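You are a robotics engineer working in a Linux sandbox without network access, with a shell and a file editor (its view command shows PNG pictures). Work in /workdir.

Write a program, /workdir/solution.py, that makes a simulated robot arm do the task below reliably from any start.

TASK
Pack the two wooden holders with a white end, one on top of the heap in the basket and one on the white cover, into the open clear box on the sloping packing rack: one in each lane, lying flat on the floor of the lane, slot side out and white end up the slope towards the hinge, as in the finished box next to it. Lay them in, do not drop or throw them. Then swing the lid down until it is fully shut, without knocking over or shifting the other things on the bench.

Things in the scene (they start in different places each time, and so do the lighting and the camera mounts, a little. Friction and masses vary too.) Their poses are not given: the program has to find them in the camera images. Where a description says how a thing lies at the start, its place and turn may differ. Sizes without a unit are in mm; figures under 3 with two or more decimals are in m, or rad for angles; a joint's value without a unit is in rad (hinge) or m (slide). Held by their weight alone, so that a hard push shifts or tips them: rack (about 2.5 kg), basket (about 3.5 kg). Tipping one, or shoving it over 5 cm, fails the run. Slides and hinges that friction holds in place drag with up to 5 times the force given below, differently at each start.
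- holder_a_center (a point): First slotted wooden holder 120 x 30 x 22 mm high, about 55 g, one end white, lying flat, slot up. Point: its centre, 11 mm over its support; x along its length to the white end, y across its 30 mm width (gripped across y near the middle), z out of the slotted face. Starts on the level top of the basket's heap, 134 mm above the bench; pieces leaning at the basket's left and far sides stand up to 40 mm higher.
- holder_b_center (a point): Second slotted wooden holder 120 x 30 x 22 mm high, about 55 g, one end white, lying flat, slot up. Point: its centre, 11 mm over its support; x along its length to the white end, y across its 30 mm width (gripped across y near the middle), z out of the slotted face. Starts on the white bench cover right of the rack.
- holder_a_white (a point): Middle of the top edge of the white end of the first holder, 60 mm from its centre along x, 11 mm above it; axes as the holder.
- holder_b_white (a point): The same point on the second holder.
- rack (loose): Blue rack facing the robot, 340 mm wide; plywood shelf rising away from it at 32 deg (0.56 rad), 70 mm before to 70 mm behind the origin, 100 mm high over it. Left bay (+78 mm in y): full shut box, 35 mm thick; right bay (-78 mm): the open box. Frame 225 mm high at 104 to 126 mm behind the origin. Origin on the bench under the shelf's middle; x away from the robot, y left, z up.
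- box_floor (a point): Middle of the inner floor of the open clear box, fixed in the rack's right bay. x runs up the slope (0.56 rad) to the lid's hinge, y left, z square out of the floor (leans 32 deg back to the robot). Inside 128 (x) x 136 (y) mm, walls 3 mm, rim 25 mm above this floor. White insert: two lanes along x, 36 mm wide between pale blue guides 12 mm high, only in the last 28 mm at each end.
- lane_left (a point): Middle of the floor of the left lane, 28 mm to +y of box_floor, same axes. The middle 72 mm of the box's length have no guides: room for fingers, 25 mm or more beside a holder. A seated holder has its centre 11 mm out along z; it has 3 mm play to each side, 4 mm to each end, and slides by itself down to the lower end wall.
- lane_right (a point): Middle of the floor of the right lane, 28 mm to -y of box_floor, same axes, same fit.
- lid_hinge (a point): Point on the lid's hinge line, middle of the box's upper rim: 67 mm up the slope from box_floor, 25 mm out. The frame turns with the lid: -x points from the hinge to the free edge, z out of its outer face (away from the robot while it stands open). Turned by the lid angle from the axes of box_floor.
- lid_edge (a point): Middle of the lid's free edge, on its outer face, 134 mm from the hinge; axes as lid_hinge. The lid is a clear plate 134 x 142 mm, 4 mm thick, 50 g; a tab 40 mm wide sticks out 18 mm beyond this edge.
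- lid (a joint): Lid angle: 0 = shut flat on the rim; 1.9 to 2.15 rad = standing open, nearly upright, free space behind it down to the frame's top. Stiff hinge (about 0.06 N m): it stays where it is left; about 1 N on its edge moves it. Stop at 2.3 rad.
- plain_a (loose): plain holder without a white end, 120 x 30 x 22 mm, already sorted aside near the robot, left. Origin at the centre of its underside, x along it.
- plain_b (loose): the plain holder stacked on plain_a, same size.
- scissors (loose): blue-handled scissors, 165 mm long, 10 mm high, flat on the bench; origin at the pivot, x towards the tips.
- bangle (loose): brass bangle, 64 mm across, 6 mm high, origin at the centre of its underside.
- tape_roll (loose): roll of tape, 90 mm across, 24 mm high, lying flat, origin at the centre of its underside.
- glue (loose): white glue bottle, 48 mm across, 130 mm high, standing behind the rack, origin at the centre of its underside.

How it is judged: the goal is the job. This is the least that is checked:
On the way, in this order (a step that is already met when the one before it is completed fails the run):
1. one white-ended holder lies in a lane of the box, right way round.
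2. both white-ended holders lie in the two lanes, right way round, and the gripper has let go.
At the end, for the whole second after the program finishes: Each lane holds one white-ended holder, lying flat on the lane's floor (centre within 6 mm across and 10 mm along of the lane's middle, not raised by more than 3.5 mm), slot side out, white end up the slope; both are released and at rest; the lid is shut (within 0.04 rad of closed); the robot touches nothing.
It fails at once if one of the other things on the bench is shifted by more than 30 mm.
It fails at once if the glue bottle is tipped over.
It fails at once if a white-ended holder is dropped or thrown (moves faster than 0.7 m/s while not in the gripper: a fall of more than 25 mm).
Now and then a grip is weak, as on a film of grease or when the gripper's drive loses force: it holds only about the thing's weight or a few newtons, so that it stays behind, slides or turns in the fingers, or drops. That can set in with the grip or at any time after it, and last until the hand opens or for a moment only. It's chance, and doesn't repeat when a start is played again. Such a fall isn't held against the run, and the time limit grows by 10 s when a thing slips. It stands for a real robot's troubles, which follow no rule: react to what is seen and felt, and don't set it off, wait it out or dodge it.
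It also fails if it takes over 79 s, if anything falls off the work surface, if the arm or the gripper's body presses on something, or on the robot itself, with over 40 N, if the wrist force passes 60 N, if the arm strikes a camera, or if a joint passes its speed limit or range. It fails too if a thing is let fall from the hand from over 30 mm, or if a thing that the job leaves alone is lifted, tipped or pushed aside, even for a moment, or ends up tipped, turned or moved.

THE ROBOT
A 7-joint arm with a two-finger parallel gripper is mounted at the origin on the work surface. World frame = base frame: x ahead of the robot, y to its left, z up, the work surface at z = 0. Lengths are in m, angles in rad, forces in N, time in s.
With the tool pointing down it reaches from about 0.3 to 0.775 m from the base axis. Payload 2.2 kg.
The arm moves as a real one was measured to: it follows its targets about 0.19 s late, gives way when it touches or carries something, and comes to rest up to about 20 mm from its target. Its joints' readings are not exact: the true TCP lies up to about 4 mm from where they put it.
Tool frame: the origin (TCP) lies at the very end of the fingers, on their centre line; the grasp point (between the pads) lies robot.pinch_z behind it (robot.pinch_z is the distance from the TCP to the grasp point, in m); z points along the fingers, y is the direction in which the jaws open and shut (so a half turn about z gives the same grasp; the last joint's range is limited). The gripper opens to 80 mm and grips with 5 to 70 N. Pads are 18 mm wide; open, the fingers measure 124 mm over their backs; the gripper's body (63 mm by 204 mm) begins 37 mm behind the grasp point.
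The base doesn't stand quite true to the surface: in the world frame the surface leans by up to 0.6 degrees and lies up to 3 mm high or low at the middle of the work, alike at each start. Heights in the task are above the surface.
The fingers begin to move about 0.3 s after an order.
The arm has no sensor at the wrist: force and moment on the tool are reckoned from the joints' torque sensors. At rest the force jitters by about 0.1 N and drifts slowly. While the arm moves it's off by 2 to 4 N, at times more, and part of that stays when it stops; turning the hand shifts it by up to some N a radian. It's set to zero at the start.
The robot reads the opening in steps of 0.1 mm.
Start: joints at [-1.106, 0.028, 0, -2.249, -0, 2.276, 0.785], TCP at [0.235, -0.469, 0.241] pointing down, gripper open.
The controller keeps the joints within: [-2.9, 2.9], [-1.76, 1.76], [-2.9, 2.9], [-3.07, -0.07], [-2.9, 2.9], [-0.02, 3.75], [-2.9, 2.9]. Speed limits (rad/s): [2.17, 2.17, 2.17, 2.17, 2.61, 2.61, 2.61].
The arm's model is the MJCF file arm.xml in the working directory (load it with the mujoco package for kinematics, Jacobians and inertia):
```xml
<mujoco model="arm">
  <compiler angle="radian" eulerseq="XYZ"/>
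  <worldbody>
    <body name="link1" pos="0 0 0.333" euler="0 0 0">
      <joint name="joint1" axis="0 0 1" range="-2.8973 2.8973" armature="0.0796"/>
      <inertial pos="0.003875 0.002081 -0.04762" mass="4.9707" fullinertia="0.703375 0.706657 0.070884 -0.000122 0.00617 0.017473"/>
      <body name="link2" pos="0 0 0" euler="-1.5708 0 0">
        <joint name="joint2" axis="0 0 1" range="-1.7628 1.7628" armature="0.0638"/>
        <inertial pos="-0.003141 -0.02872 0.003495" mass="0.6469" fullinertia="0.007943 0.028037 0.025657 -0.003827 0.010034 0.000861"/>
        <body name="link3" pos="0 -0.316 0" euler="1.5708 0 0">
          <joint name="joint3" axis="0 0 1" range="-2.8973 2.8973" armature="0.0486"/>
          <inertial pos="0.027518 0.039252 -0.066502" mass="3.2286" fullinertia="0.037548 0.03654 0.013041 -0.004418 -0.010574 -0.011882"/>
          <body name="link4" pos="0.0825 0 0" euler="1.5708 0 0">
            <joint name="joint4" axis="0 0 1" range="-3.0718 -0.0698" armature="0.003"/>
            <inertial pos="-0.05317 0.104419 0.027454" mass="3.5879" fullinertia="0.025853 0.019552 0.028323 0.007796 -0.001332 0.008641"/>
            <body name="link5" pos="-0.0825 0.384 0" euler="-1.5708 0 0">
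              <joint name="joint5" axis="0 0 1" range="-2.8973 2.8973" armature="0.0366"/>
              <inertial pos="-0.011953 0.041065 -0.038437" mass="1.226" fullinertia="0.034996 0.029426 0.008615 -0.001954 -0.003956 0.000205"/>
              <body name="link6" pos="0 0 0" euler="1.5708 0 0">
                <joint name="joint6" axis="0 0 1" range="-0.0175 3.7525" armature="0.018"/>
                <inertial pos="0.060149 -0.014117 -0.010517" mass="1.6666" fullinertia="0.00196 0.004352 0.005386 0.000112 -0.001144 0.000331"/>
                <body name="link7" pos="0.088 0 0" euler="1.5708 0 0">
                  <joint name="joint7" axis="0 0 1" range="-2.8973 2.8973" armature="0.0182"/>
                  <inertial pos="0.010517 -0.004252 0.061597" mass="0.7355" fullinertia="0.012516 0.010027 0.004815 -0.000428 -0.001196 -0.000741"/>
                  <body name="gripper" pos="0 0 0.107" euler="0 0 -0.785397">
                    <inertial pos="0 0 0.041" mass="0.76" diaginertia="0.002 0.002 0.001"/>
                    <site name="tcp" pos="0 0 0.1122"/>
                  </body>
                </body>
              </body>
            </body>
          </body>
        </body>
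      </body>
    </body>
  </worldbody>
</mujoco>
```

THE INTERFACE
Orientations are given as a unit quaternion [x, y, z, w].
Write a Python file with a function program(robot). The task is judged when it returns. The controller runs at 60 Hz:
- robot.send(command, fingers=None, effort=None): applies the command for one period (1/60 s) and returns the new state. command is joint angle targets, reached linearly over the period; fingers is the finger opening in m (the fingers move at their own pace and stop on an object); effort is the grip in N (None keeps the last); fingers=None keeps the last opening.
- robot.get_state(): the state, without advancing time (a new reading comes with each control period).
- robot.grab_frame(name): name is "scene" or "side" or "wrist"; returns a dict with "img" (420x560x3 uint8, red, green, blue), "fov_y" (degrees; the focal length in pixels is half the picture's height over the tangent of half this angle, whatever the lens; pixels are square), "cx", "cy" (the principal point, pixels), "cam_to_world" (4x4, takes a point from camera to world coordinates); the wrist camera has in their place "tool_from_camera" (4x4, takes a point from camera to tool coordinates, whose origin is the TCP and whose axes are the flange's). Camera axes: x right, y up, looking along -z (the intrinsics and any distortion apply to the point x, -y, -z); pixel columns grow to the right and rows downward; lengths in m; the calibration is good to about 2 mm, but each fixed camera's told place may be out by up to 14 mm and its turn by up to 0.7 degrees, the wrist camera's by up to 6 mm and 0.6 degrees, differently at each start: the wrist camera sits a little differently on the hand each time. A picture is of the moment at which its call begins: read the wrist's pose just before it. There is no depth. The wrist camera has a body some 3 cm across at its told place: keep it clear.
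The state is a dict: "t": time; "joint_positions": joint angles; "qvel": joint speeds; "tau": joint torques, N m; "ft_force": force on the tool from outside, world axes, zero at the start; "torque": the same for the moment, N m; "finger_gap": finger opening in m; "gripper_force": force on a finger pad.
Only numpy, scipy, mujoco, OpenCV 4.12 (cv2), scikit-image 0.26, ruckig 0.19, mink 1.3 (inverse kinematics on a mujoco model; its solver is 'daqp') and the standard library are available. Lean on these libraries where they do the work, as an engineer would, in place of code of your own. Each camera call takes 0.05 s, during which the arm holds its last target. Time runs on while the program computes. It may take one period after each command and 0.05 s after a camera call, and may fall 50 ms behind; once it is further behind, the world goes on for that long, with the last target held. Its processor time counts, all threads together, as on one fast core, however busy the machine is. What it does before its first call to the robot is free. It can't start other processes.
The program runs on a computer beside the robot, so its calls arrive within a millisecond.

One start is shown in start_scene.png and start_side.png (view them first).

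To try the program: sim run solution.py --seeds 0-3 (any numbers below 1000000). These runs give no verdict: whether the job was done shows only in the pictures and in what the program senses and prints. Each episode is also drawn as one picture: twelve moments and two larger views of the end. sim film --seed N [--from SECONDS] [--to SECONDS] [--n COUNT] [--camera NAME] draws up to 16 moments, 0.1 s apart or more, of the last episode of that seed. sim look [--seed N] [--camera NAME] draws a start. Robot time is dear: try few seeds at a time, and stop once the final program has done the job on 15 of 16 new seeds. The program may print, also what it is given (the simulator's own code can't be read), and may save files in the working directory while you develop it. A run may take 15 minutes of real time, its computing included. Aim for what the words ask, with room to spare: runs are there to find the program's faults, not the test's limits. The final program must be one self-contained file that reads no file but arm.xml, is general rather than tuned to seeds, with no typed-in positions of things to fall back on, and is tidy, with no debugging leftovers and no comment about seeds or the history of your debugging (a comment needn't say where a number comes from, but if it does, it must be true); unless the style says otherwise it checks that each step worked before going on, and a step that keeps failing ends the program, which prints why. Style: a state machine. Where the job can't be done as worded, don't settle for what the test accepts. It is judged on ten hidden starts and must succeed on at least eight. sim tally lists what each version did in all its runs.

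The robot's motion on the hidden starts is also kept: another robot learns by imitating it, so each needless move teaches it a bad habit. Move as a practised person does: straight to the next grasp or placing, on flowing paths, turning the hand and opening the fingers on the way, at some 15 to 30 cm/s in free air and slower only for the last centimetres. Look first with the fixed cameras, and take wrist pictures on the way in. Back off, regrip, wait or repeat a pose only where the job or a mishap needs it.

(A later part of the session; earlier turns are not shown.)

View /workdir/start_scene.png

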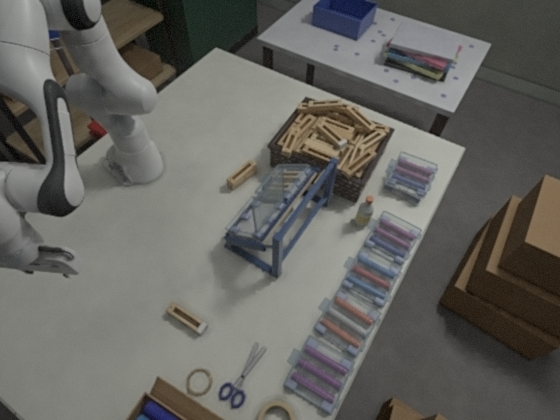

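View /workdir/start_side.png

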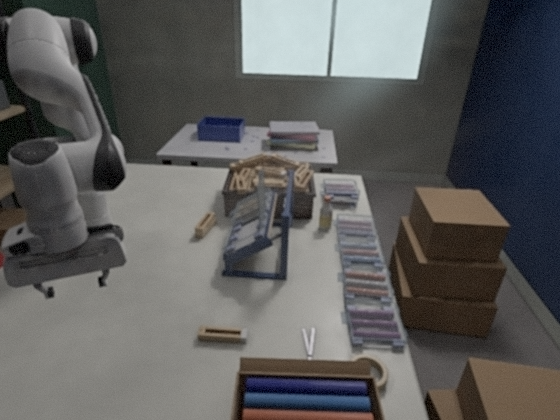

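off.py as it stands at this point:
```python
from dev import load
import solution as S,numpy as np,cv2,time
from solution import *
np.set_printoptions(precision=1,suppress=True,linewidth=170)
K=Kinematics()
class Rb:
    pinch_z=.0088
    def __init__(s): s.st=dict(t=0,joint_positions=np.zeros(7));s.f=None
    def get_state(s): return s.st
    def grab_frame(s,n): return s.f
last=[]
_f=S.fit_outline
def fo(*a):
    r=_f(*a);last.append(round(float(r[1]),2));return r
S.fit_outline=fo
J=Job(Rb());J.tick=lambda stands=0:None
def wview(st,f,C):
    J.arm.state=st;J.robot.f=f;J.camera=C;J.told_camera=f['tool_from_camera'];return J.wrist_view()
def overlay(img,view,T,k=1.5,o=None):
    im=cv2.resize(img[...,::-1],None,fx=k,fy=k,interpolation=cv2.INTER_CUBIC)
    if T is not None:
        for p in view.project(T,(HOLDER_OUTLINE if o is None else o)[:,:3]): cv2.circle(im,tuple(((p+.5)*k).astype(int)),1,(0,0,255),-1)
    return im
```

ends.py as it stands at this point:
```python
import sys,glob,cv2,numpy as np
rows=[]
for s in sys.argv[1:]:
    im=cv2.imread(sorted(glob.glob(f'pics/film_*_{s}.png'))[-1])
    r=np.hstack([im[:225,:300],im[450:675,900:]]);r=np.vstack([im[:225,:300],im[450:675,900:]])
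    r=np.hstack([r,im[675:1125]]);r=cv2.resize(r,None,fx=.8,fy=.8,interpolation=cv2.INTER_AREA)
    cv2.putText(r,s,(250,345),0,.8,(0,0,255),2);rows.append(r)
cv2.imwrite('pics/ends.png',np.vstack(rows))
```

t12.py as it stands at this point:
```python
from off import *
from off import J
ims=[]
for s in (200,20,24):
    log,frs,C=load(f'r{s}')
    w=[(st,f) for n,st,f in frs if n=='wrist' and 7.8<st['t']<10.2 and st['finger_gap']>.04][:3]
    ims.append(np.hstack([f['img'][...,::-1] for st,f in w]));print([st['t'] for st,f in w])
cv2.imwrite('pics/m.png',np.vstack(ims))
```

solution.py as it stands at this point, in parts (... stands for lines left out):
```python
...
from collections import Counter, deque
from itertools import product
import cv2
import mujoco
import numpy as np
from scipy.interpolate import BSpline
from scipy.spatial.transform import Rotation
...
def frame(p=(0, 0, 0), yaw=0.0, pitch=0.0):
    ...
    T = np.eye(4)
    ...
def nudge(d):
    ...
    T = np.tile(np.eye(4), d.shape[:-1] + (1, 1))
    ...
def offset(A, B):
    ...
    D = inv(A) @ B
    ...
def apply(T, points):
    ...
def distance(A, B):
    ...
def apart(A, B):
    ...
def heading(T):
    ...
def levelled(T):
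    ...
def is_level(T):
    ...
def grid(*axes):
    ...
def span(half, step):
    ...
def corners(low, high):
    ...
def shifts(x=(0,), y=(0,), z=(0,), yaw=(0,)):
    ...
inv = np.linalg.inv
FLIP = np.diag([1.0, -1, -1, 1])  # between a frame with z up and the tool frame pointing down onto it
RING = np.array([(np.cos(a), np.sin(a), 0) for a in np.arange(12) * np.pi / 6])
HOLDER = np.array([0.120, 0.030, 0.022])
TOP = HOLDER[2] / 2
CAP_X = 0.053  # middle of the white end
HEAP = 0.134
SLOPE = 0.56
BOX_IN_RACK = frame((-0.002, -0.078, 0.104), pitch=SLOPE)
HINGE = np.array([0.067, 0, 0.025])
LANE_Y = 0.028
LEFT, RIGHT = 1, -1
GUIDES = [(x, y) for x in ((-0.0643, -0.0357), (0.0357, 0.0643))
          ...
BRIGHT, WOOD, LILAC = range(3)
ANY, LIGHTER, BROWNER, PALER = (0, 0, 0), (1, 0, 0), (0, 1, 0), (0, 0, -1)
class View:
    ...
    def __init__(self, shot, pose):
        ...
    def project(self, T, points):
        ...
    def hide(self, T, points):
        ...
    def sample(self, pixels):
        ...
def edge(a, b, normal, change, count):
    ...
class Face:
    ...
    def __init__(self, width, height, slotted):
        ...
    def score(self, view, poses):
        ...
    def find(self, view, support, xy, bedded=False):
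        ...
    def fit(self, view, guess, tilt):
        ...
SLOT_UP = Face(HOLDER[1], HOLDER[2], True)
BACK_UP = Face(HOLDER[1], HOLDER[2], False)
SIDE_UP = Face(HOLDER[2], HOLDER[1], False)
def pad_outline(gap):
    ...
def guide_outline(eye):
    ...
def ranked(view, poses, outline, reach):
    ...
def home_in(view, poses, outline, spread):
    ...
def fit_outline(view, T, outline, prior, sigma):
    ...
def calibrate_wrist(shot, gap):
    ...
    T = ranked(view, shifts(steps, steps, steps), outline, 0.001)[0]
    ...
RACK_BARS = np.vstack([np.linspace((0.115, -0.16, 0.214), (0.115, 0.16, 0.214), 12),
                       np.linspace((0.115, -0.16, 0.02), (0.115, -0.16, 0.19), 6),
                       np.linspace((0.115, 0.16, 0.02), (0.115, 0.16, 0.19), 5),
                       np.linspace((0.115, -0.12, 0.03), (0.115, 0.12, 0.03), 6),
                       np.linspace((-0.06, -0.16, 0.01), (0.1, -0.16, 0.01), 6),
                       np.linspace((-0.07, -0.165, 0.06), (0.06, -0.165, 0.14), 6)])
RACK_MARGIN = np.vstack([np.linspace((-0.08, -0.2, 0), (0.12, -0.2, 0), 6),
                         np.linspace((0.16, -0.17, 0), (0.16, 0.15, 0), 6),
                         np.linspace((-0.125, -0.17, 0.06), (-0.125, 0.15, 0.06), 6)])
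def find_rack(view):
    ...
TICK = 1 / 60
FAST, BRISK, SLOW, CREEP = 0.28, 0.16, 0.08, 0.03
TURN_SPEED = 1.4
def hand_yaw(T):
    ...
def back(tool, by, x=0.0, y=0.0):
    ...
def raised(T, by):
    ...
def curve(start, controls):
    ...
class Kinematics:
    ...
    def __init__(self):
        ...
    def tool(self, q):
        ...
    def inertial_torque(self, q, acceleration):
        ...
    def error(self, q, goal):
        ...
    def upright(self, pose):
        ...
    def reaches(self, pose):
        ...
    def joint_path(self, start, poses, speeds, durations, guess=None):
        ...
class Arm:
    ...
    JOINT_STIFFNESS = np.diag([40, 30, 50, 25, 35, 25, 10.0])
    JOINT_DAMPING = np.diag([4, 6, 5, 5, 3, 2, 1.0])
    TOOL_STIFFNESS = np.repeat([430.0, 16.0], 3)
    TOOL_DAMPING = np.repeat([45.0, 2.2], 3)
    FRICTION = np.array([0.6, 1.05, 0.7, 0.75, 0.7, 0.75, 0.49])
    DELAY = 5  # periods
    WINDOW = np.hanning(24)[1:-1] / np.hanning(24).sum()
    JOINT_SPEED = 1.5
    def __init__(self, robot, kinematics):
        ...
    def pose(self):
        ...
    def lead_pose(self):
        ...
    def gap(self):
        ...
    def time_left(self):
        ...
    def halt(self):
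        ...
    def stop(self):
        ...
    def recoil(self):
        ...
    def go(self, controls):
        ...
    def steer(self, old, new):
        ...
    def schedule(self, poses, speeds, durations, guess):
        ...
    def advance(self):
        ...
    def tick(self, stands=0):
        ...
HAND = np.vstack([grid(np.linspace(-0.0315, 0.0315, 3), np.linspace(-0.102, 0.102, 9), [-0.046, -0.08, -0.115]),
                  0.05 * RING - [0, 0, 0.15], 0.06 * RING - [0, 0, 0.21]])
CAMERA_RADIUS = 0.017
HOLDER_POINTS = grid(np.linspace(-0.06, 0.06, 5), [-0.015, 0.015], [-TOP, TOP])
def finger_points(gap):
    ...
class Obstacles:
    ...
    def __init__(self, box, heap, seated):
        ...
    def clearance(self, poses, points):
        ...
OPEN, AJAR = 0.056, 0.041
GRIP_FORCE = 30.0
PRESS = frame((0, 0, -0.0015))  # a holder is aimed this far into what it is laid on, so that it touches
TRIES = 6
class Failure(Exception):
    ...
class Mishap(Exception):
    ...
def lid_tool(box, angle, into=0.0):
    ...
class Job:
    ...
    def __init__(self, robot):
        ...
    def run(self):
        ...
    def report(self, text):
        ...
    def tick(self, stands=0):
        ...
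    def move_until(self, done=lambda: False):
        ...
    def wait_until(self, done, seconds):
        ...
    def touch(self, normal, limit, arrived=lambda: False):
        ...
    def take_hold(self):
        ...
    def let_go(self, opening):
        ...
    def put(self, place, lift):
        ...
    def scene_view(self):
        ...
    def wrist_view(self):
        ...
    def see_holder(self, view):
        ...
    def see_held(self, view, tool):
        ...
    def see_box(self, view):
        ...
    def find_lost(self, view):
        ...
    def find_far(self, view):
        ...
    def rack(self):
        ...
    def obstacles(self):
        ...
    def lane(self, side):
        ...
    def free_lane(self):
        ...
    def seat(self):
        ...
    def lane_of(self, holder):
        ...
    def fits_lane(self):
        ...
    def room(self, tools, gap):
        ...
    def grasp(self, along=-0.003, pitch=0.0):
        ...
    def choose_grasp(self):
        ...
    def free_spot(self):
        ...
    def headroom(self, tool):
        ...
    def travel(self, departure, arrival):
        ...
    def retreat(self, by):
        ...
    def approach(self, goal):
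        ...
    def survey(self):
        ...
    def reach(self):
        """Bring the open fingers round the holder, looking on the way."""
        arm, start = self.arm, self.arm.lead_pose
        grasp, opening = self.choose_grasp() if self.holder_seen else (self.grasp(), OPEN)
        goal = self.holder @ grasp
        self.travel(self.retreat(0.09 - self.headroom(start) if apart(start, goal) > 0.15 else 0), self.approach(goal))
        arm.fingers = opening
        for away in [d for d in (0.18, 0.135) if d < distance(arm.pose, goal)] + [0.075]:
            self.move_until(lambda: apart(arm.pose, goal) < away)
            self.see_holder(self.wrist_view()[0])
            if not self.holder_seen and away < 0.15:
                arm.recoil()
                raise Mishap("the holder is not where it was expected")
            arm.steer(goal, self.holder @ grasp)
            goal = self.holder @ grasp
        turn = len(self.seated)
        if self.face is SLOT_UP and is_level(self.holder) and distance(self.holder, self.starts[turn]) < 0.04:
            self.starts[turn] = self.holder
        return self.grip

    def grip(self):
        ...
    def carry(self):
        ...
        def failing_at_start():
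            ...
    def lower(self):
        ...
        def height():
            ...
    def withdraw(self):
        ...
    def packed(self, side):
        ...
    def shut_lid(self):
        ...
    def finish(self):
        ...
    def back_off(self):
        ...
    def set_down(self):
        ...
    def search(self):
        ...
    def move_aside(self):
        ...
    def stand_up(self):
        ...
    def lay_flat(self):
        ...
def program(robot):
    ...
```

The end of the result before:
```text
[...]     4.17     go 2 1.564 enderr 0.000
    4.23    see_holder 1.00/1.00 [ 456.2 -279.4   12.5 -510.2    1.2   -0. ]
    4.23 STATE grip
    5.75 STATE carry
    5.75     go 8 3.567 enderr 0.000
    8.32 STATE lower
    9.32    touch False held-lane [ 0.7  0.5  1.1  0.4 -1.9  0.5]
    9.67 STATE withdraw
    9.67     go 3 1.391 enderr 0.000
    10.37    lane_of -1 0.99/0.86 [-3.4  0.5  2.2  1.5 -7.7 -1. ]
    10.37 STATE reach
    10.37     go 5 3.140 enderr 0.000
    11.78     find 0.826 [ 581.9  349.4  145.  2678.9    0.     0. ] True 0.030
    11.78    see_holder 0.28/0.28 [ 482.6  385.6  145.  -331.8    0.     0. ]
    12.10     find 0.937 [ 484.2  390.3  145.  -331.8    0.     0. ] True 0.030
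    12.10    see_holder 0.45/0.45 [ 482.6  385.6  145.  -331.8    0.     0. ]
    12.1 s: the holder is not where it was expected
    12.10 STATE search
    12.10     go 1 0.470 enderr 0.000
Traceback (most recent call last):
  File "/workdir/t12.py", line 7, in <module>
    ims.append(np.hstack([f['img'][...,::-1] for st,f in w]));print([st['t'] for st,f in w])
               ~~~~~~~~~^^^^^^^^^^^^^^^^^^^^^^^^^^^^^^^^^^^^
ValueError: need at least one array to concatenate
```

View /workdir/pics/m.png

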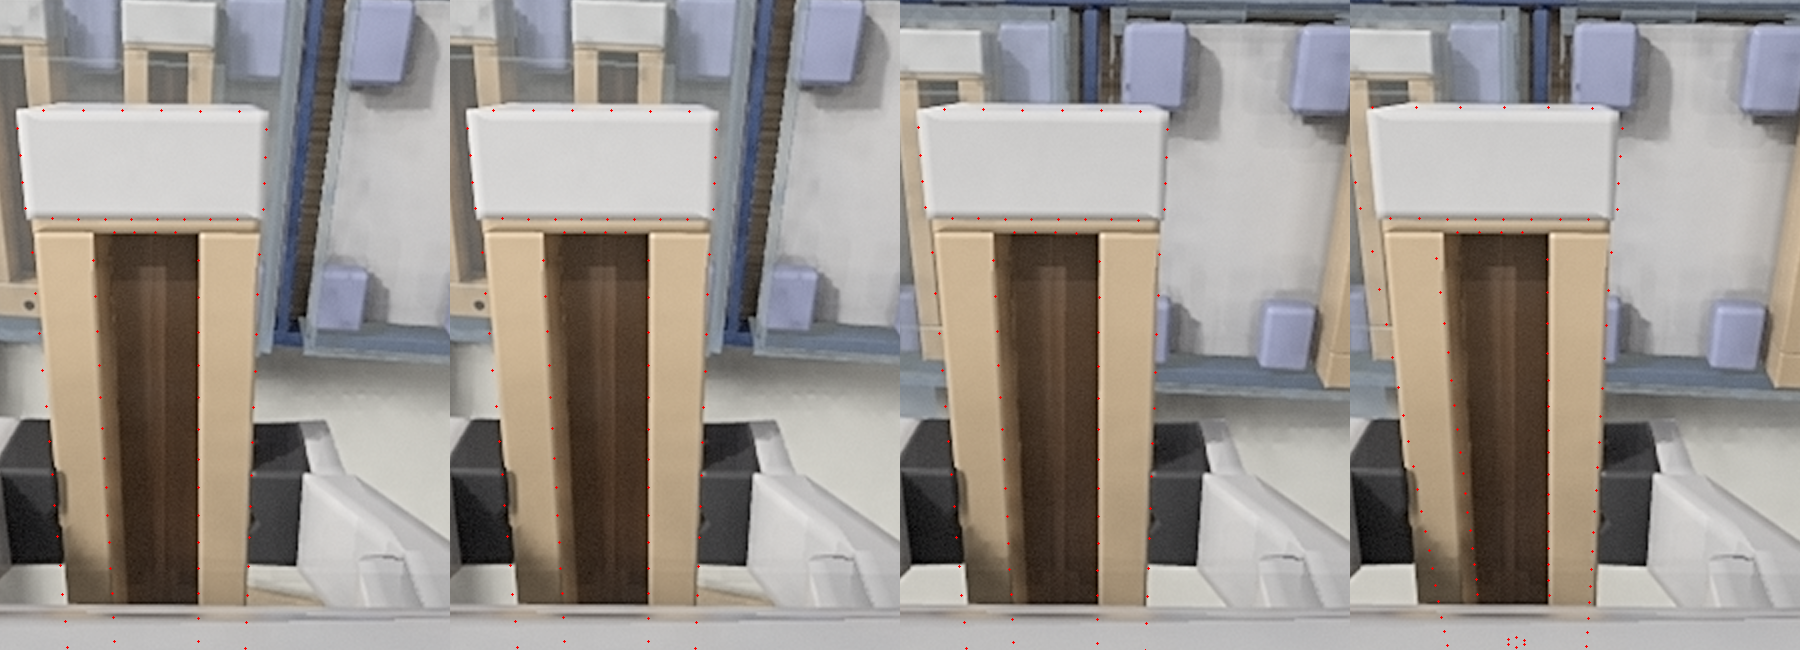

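```bash
cd /workdir && grep -vE "see_held|see_box" data/log200.txt | cut -c1-150 | sed -n 46,70p; cat > t12.py <<'P'
from off import *
from off import J
log,frs,C=load('r200');ims=[]
fits=[]
_g=S.fit_outline
def g(*a):
    r=_g(*a);fits.append((a[1],r[0]));return r
S.fit_outline=g
for st,f in [(st,f) for n,st,f in frs if n=='wrist' and 11.5<st['t']<13][:3]:
    v,tool=wview(st,f,C);J.holder=frame((.4826,.3856,.145),-.3318);J.holder_seen=False;J.face=SLOT_UP;last.clear();J.see_holder(v);print(st['t'],last,[np.r_[T[:3,3],heading(T)]*1e3 for T in fits[-1]])
    ims.append(overlay(f['img'],v,fits[-1][1],1.2,SLOT_UP.outline))
cv2.imwrite('pics/m.png',np.hstack(ims))
P
python t12.py
```

View /workdir/pics/m.png

```text
    12.74     find 0.938 [ 477.   430.6   11.  -332.7    0.     0. ] True 0.030
    12.82     find 0.937 [ 484.2  387.2  145.  -421.8    0.     0. ] True 0.030
    12.88    find_lost True 0.95/0.95 [ 482.4  384.5  153.1 -347.2  -24.1  -19.4] True 0.030
    12.88    lane_of None 0.95/0.95 [ -99.1  364.8  104.3  -91.8  535.  -236.9]
    12.88 STATE reach
    12.88    choose_grasp [-3.   0.  -6.8  0.   0.   0. ] 0.056
    12.88     go 3 1.670 enderr 0.000
    12.97    see_holder 0.98/0.98 [ 482.   385.6  150.2 -341.5   -0.9    0.1]
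    13.48    see_holder 0.91/0.91 [ 481.3  386.3  149.8 -343.7   -2.2    0.1]
    13.48 STATE grip
    14.57 STATE carry
    14.57     go 8 3.810 enderr 0.000
    17.37 STATE lower
    18.10    touch False held-lane [ 0.3  0.4  0.7  0.2  0.1 -1.1]
    18.45 STATE withdraw
    18.45     go 3 1.391 enderr 0.000
    19.13    lane_of 1 0.96/0.83 [-3.6  0.2  1.7  0.1  8.  -2.4]
    19.13 STATE shut_lid
    19.13     go 13 4.524 enderr 0.000
    23.15    touch True [-54.4  -0.4  30. ]
    23.15 STATE finish
    23.15     go 1 0.907 enderr 0.000
    Done: both holders are packed and the lid is shut.
    TAG 87275
    FORCE DIP [3.0167, 3.0333, 3.05]
11.7333 [0.26] [array([ 580.1,  350.2,  151. , 2678.9]), array([ 579.3,  345.4,  158.2, 2684.8])]
12.05 [0.45] [array([ 481.4,  388.1,  151. , -331.8]), array([ 481.9,  384. ,  160.4, -340.8])]
12.5333 [0.94] [array([ 482.4,  385.3,  151. , -351.8]), array([ 481.9,  385.5,  151.1, -341.1])]
```

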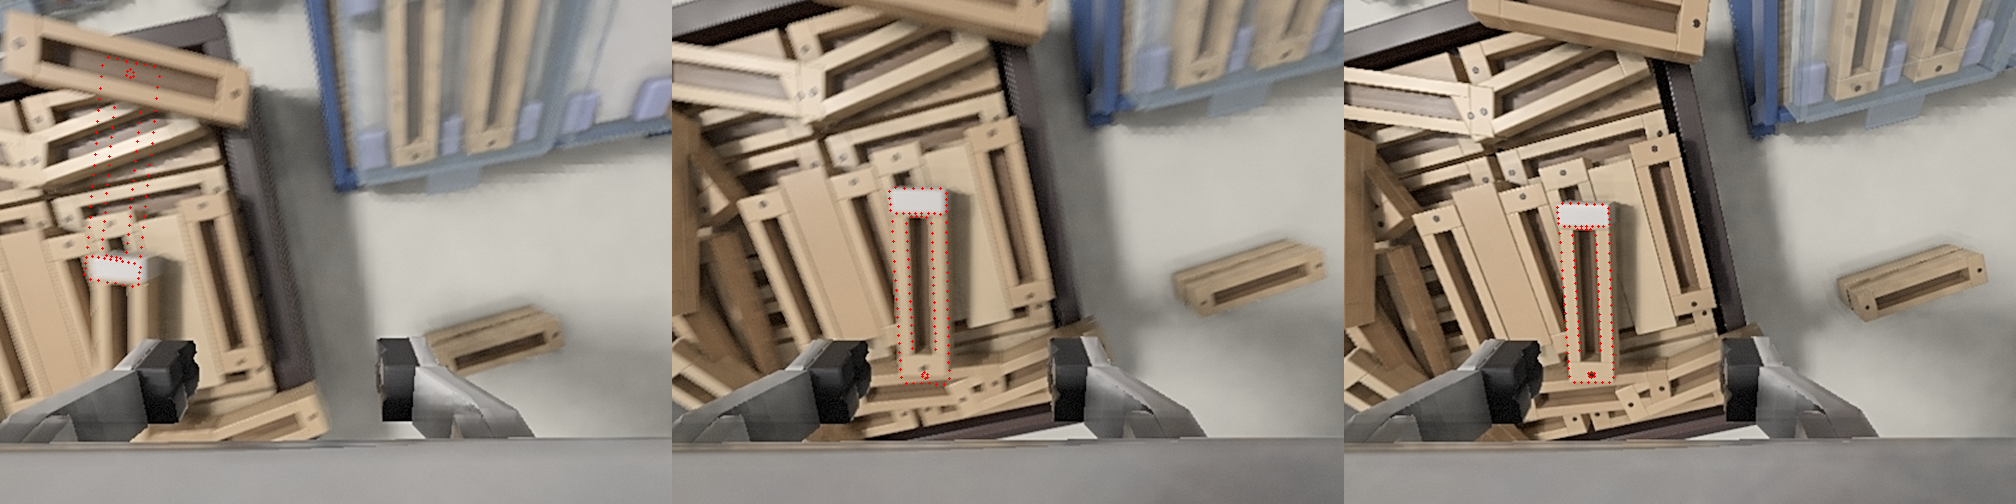

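```bash
cd /workdir && python - <<'P'
s=open('solution.py').read()
for a,b in (("for d in (0.18, 0.135) if d <","for d in (0.14, 0.11) if d <"),("if not self.holder_seen and away < 0.15:","if not self.holder_seen and away < 0.12:")):
    assert s.count(a)==1;s=s.replace(a,b)
open('solution.py','w').write(s)
P
md5sum solution.py && sim run solution.py --seeds 300-303 | tee final1.txt | grep -v drawn; python ends.py 300 301 302 303
```

View /workdir/pics/ends.png

```text
112d02ccf2adaef3f1fdecb5f464166e  solution.py
seed 300: ran (21.54 s, 0.07 s of it while the program computed)
  peaks (forces smoothed over 0.04 s; joint_speed as a share of its limit): {'wrist_N': 10.61, 'joint_speed': 0.74}
  printed:
    Done: both holders are packed and the lid is shut.
seed 301: ran (21.77 s, 0.11 s of it while the program computed)
  peaks (forces smoothed over 0.04 s; joint_speed as a share of its limit): {'wrist_N': 13.92, 'joint_speed': 0.72}
  printed:
    Done: both holders are packed and the lid is shut.
seed 302: ran (21.77 s, 0.11 s of it while the program computed)
  peaks (forces smoothed over 0.04 s; joint_speed as a share of its limit): {'wrist_N': 12.8, 'joint_speed': 0.74}
  printed:
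    Done: both holders are packed and the lid is shut.
seed 303: ran (21.57 s, 0.07 s of it while the program computed)
  peaks (forces smoothed over 0.04 s; joint_speed as a share of its limit): {'wrist_N': 13.67, 'joint_speed': 0.66}
  printed:
    Done: both holders are packed and the lid is shut.
4 run
```

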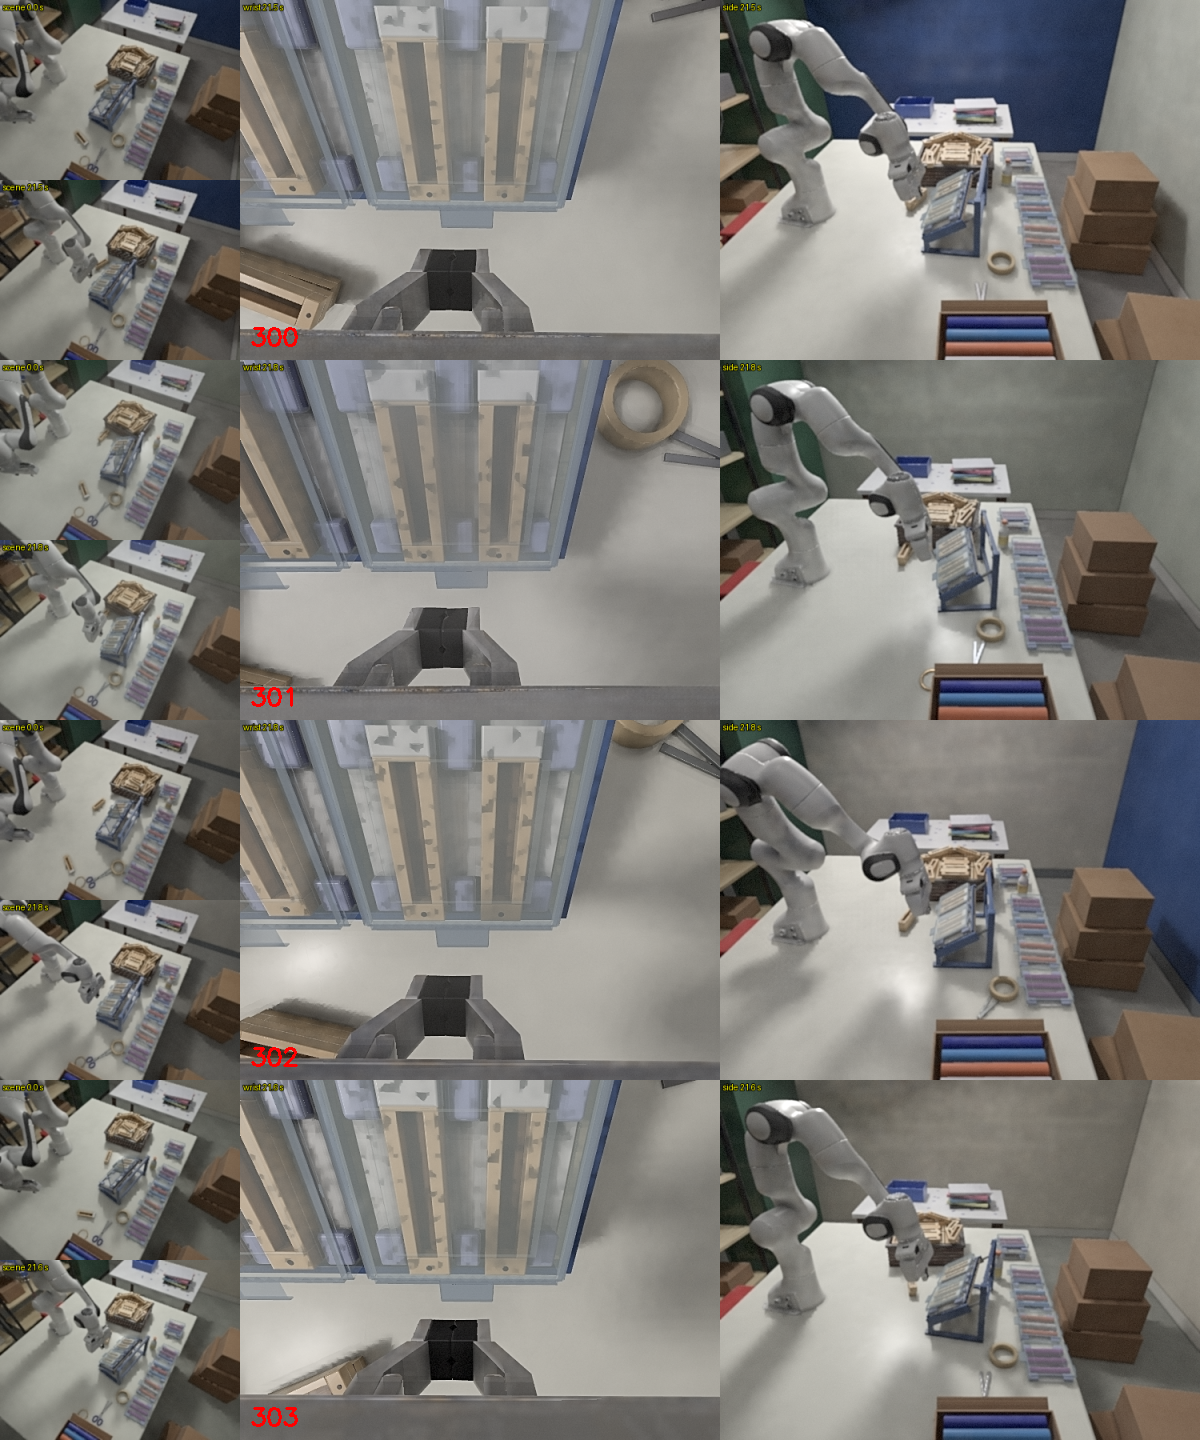

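```bash
cd /workdir && sim run solution.py --seeds 304-307 | tee final2.txt | grep -v drawn; python ends.py 304 305 306 307
```

View /workdir/pics/ends.png

```text
seed 304: ran (22.22 s, 0.11 s of it while the program computed)
  peaks (forces smoothed over 0.04 s; joint_speed as a share of its limit): {'wrist_N': 9.61, 'joint_speed': 0.68}
  printed:
    Done: both holders are packed and the lid is shut.
seed 305: ran (22.09 s, 0.09 s of it while the program computed)
  peaks (forces smoothed over 0.04 s; joint_speed as a share of its limit): {'wrist_N': 10.48, 'joint_speed': 0.68}
  printed:
    Done: both holders are packed and the lid is shut.
seed 306: ran (21.92 s, 0.09 s of it while the program computed)
  peaks (forces smoothed over 0.04 s; joint_speed as a share of its limit): {'wrist_N': 8.92, 'joint_speed': 0.68}
  printed:
    Done: both holders are packed and the lid is shut.
seed 307: ran (22.17 s, 0.1 s of it while the program computed)
  peaks (forces smoothed over 0.04 s; joint_speed as a share of its limit): {'wrist_N': 17.19, 'joint_speed': 0.74}
  printed:
    Done: both holders are packed and the lid is shut.
4 run
```

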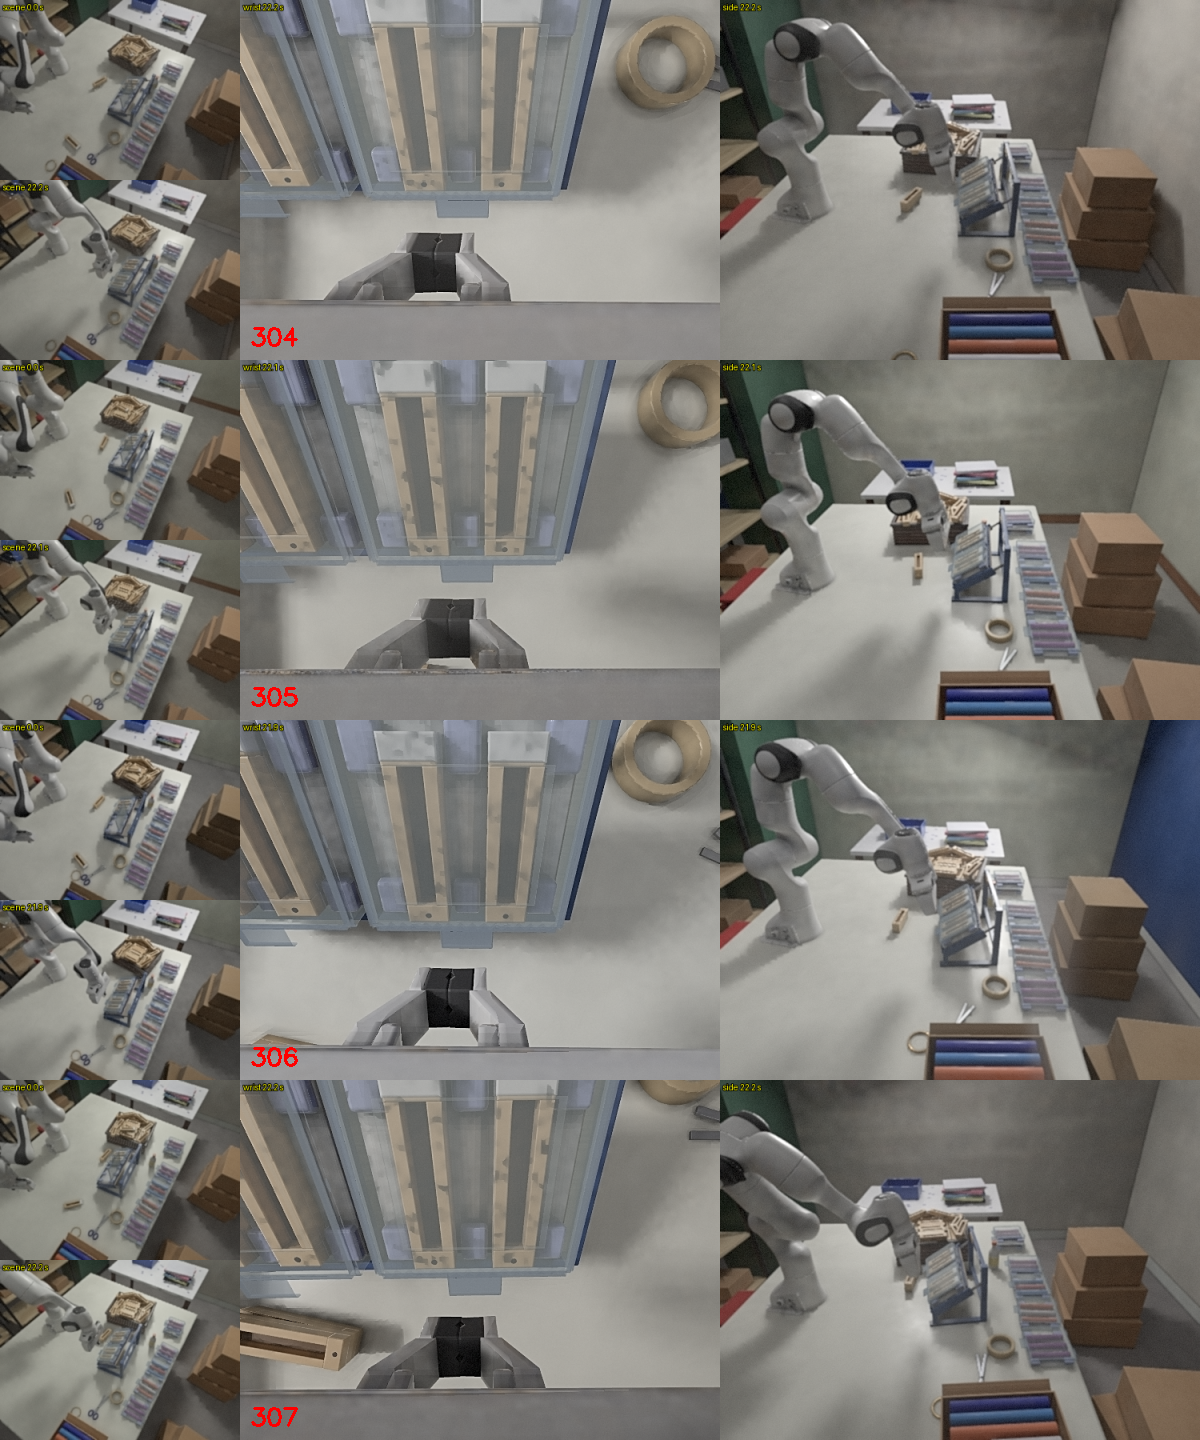

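```bash
cd /workdir && sim run solution.py --seeds 308-311 | tee final3.txt | grep -v drawn; python ends.py 308 309 310 311
```

View /workdir/pics/ends.png

```text
seed 308: ran (21.11 s, 0.07 s of it while the program computed)
  peaks (forces smoothed over 0.04 s; joint_speed as a share of its limit): {'wrist_N': 12.22, 'joint_speed': 0.74}
  printed:
    Done: both holders are packed and the lid is shut.
seed 309: ran (22.6 s, 0.08 s of it while the program computed)
  peaks (forces smoothed over 0.04 s; joint_speed as a share of its limit): {'wrist_N': 14.08, 'joint_speed': 0.72}
  printed:
    Done: both holders are packed and the lid is shut.
seed 310: ran (22.18 s, 0.08 s of it while the program computed)
  peaks (forces smoothed over 0.04 s; joint_speed as a share of its limit): {'wrist_N': 9.32, 'joint_speed': 0.68}
  printed:
    Done: both holders are packed and the lid is shut.
seed 311: ran (21.97 s, 0.09 s of it while the program computed)
  peaks (forces smoothed over 0.04 s; joint_speed as a share of its limit): {'wrist_N': 12.92, 'joint_speed': 0.74}
  printed:
    Done: both holders are packed and the lid is shut.
4 run
```

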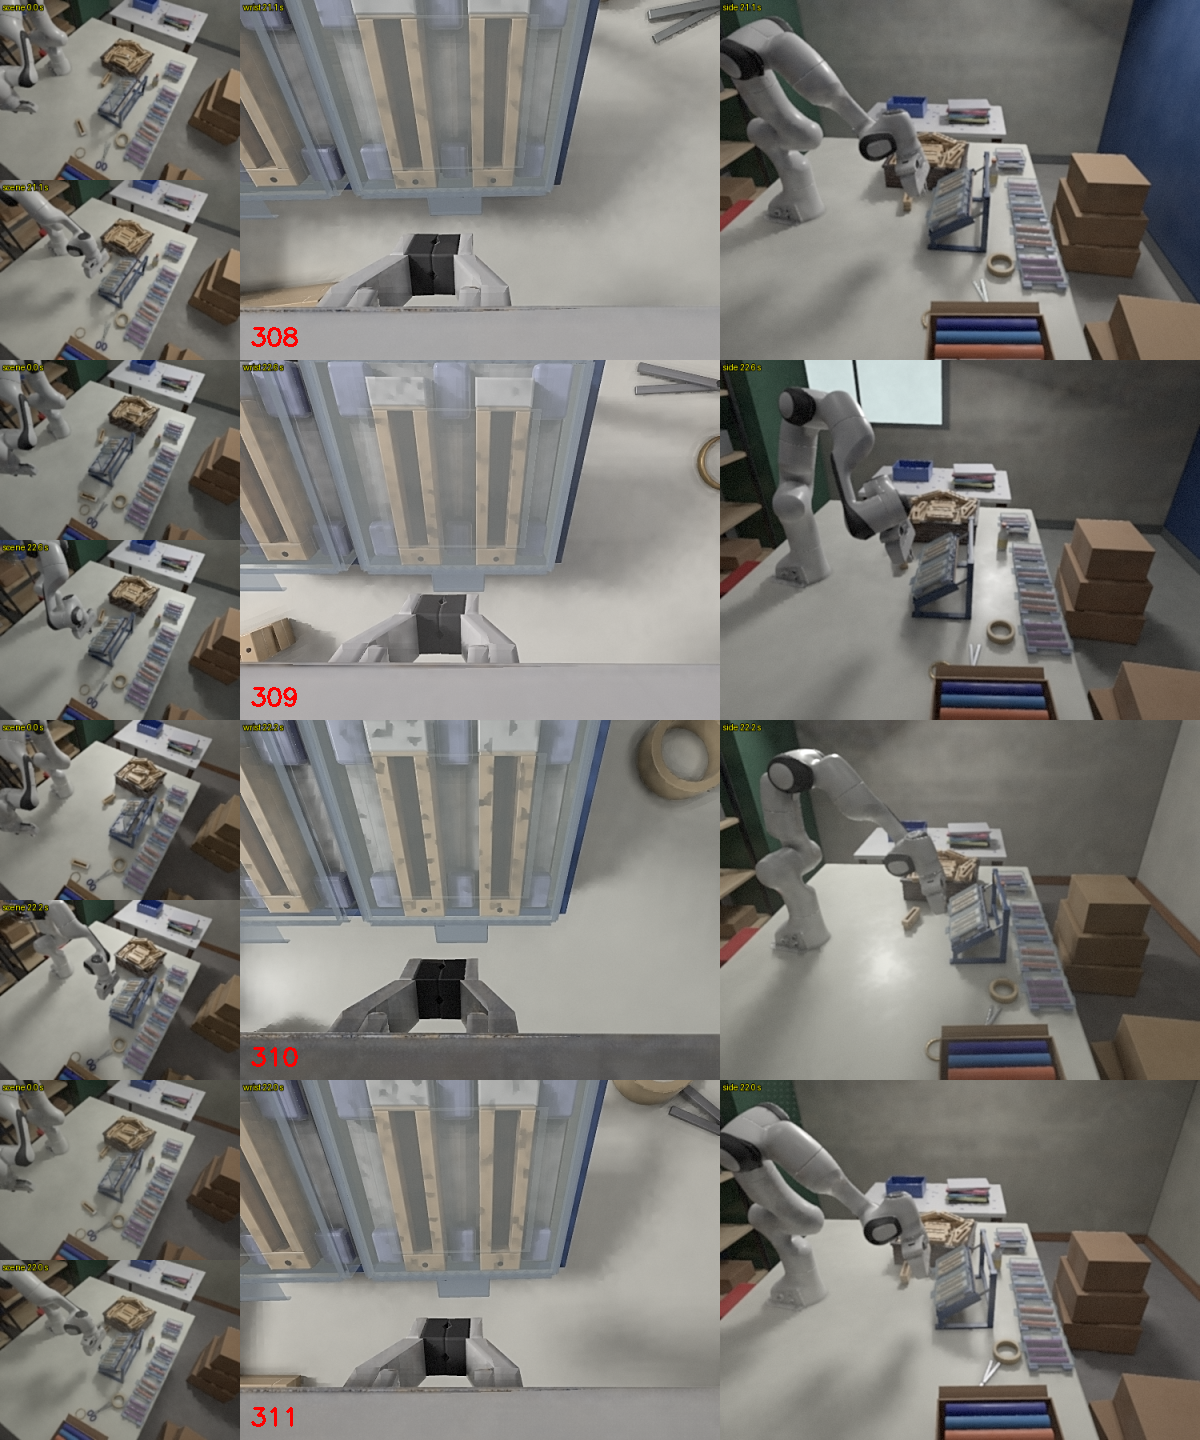

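```bash
cd /workdir && sim run solution.py --seeds 312-315 | tee final4.txt | grep -v drawn; python ends.py 312 313 314 315; sim tally; md5sum solution.py
```

View /workdir/pics/ends.png

```text
seed 312: ran (21.32 s, 0.07 s of it while the program computed)
  peaks (forces smoothed over 0.04 s; joint_speed as a share of its limit): {'wrist_N': 13.21, 'joint_speed': 0.63}
  printed:
    Done: both holders are packed and the lid is shut.
seed 313: ran (21.44 s, 0.09 s of it while the program computed)
  peaks (forces smoothed over 0.04 s; joint_speed as a share of its limit): {'wrist_N': 10.06, 'joint_speed': 0.68}
  printed:
    Done: both holders are packed and the lid is shut.
seed 314: ran (21.5 s, 0.08 s of it while the program computed)
  peaks (forces smoothed over 0.04 s; joint_speed as a share of its limit): {'wrist_N': 13.56, 'joint_speed': 0.72}
  printed:
    Done: both holders are packed and the lid is shut.
seed 315: ran (21.69 s, 0.07 s of it while the program computed)
  peaks (forces smoothed over 0.04 s; joint_speed as a share of its limit): {'wrist_N': 11.92, 'joint_speed': 0.71}
  printed:
    Done: both holders are packed and the lid is shut.
4 run
versions 1-4: 15 runs
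version 5, dbg.py: 6 runs, on seeds 2-7; peak wrist force 12 N, highest fall 0 mm, largest shift of a thing to be left alone 0 mm
version 6, dbg.py: 2 runs, on seeds 8-9; peak wrist force 14 N, highest fall 0 mm, largest shift of a thing to be left alone 0 mm
version 7, dbg.py: 2 runs, on seeds 10-11; peak wrist force 30 N, highest fall 160 mm, largest shift of a thing to be left alone 328 mm
version 8, dbg.py: 2 runs, on seeds 10,12; peak wrist force 22 N, highest fall 143 mm, largest shift of a thing to be left alone 2 mm
version 9, dbg.py: 1 runs, on seeds 10; peak wrist force 9 N, highest fall 48 mm, largest shift of a thing to be left alone 0 mm
version 10, dbg.py: 6 runs, on seeds 20-25; peak wrist force 12 N, highest fall 0 mm, largest shift of a thing to be left alone 0 mm
version 11, dbg.py: 2 runs, on seeds 10,13; peak wrist force 24 N, highest fall 112 mm, largest shift of a thing to be left alone 0 mm
version 12, solution.py: 12 runs, on seeds 100-111; peak wrist force 12 N, highest fall 2 mm, largest shift of a thing to be left alone 0 mm
version 13, dbg.py: 1 runs, on seeds 109; peak wrist force 10 N, highest fall 4 mm, largest shift of a thing to be left alone 0 mm
version 14, solution.py: 4 runs, on seeds 200-203; peak wrist force 16 N, highest fall 0 mm, largest shift of a thing to be left alone 0 mm
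version 15, dbg.py: 1 runs, on seeds 200; peak wrist force 16 N, highest fall 0 mm, largest shift of a thing to be left alone 0 mm
version 16, solution.py as it stands: 16 runs, on seeds 300-315; peak wrist force 17 N, highest fall 0 mm, largest shift of a thing to be left alone 0 mm
112d02ccf2adaef3f1fdecb5f464166e  solution.py
```

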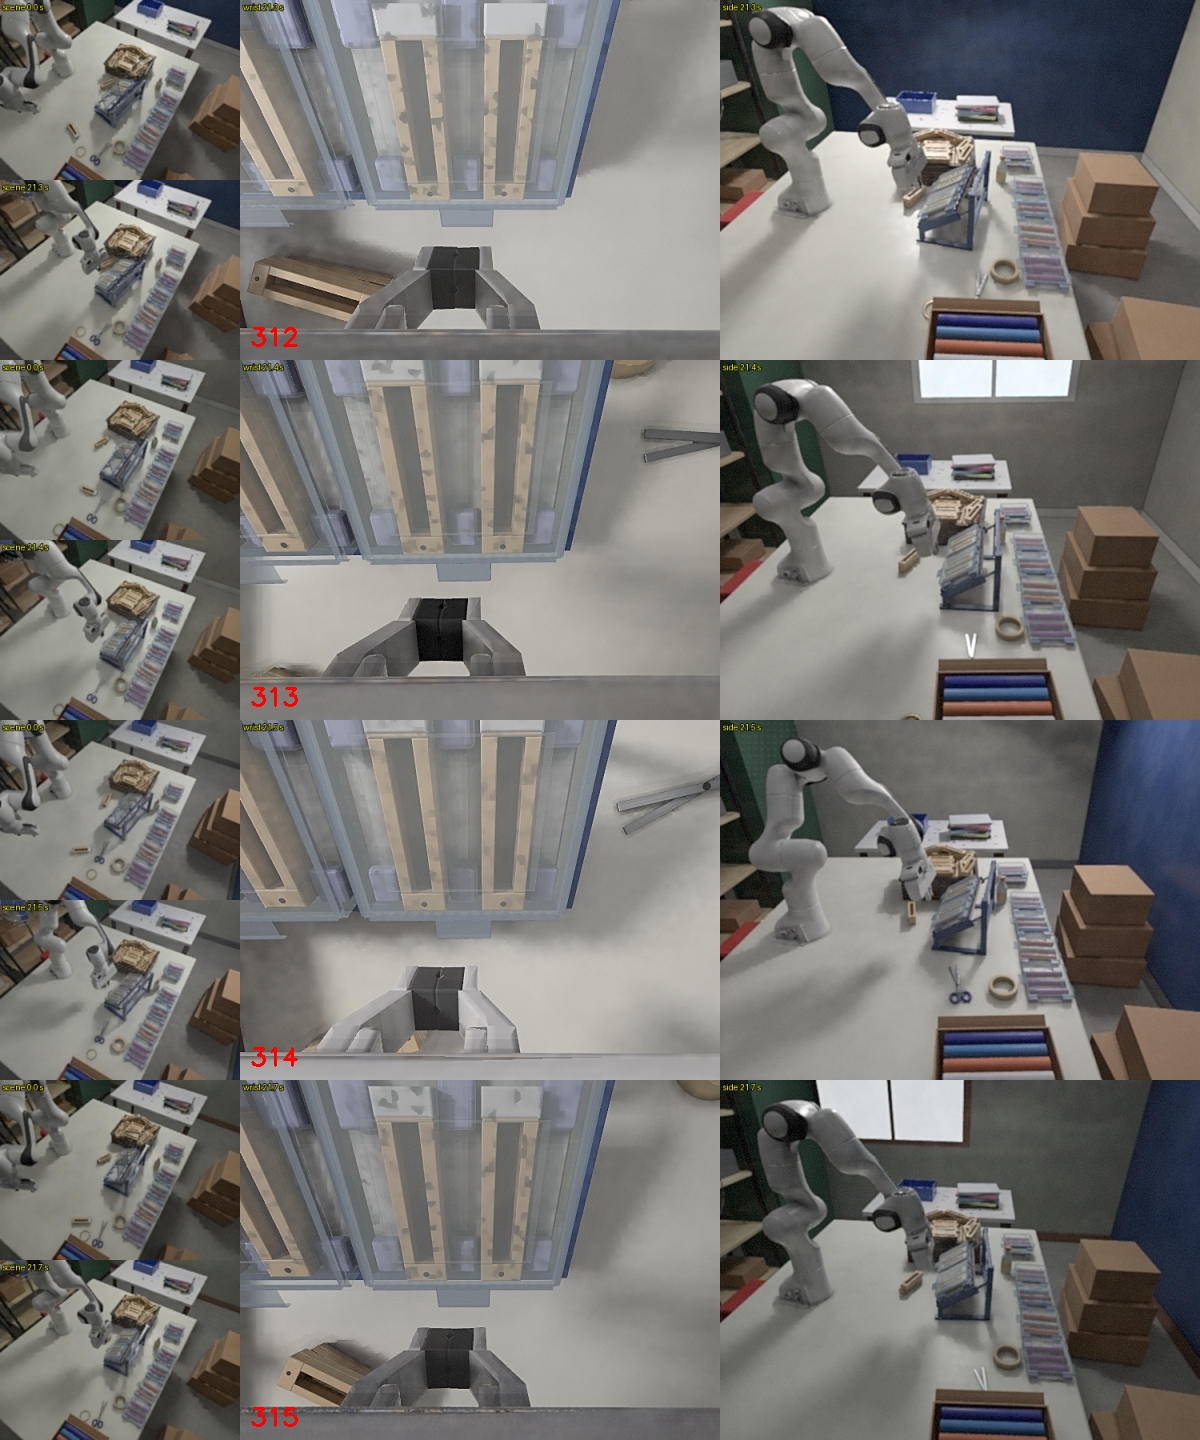

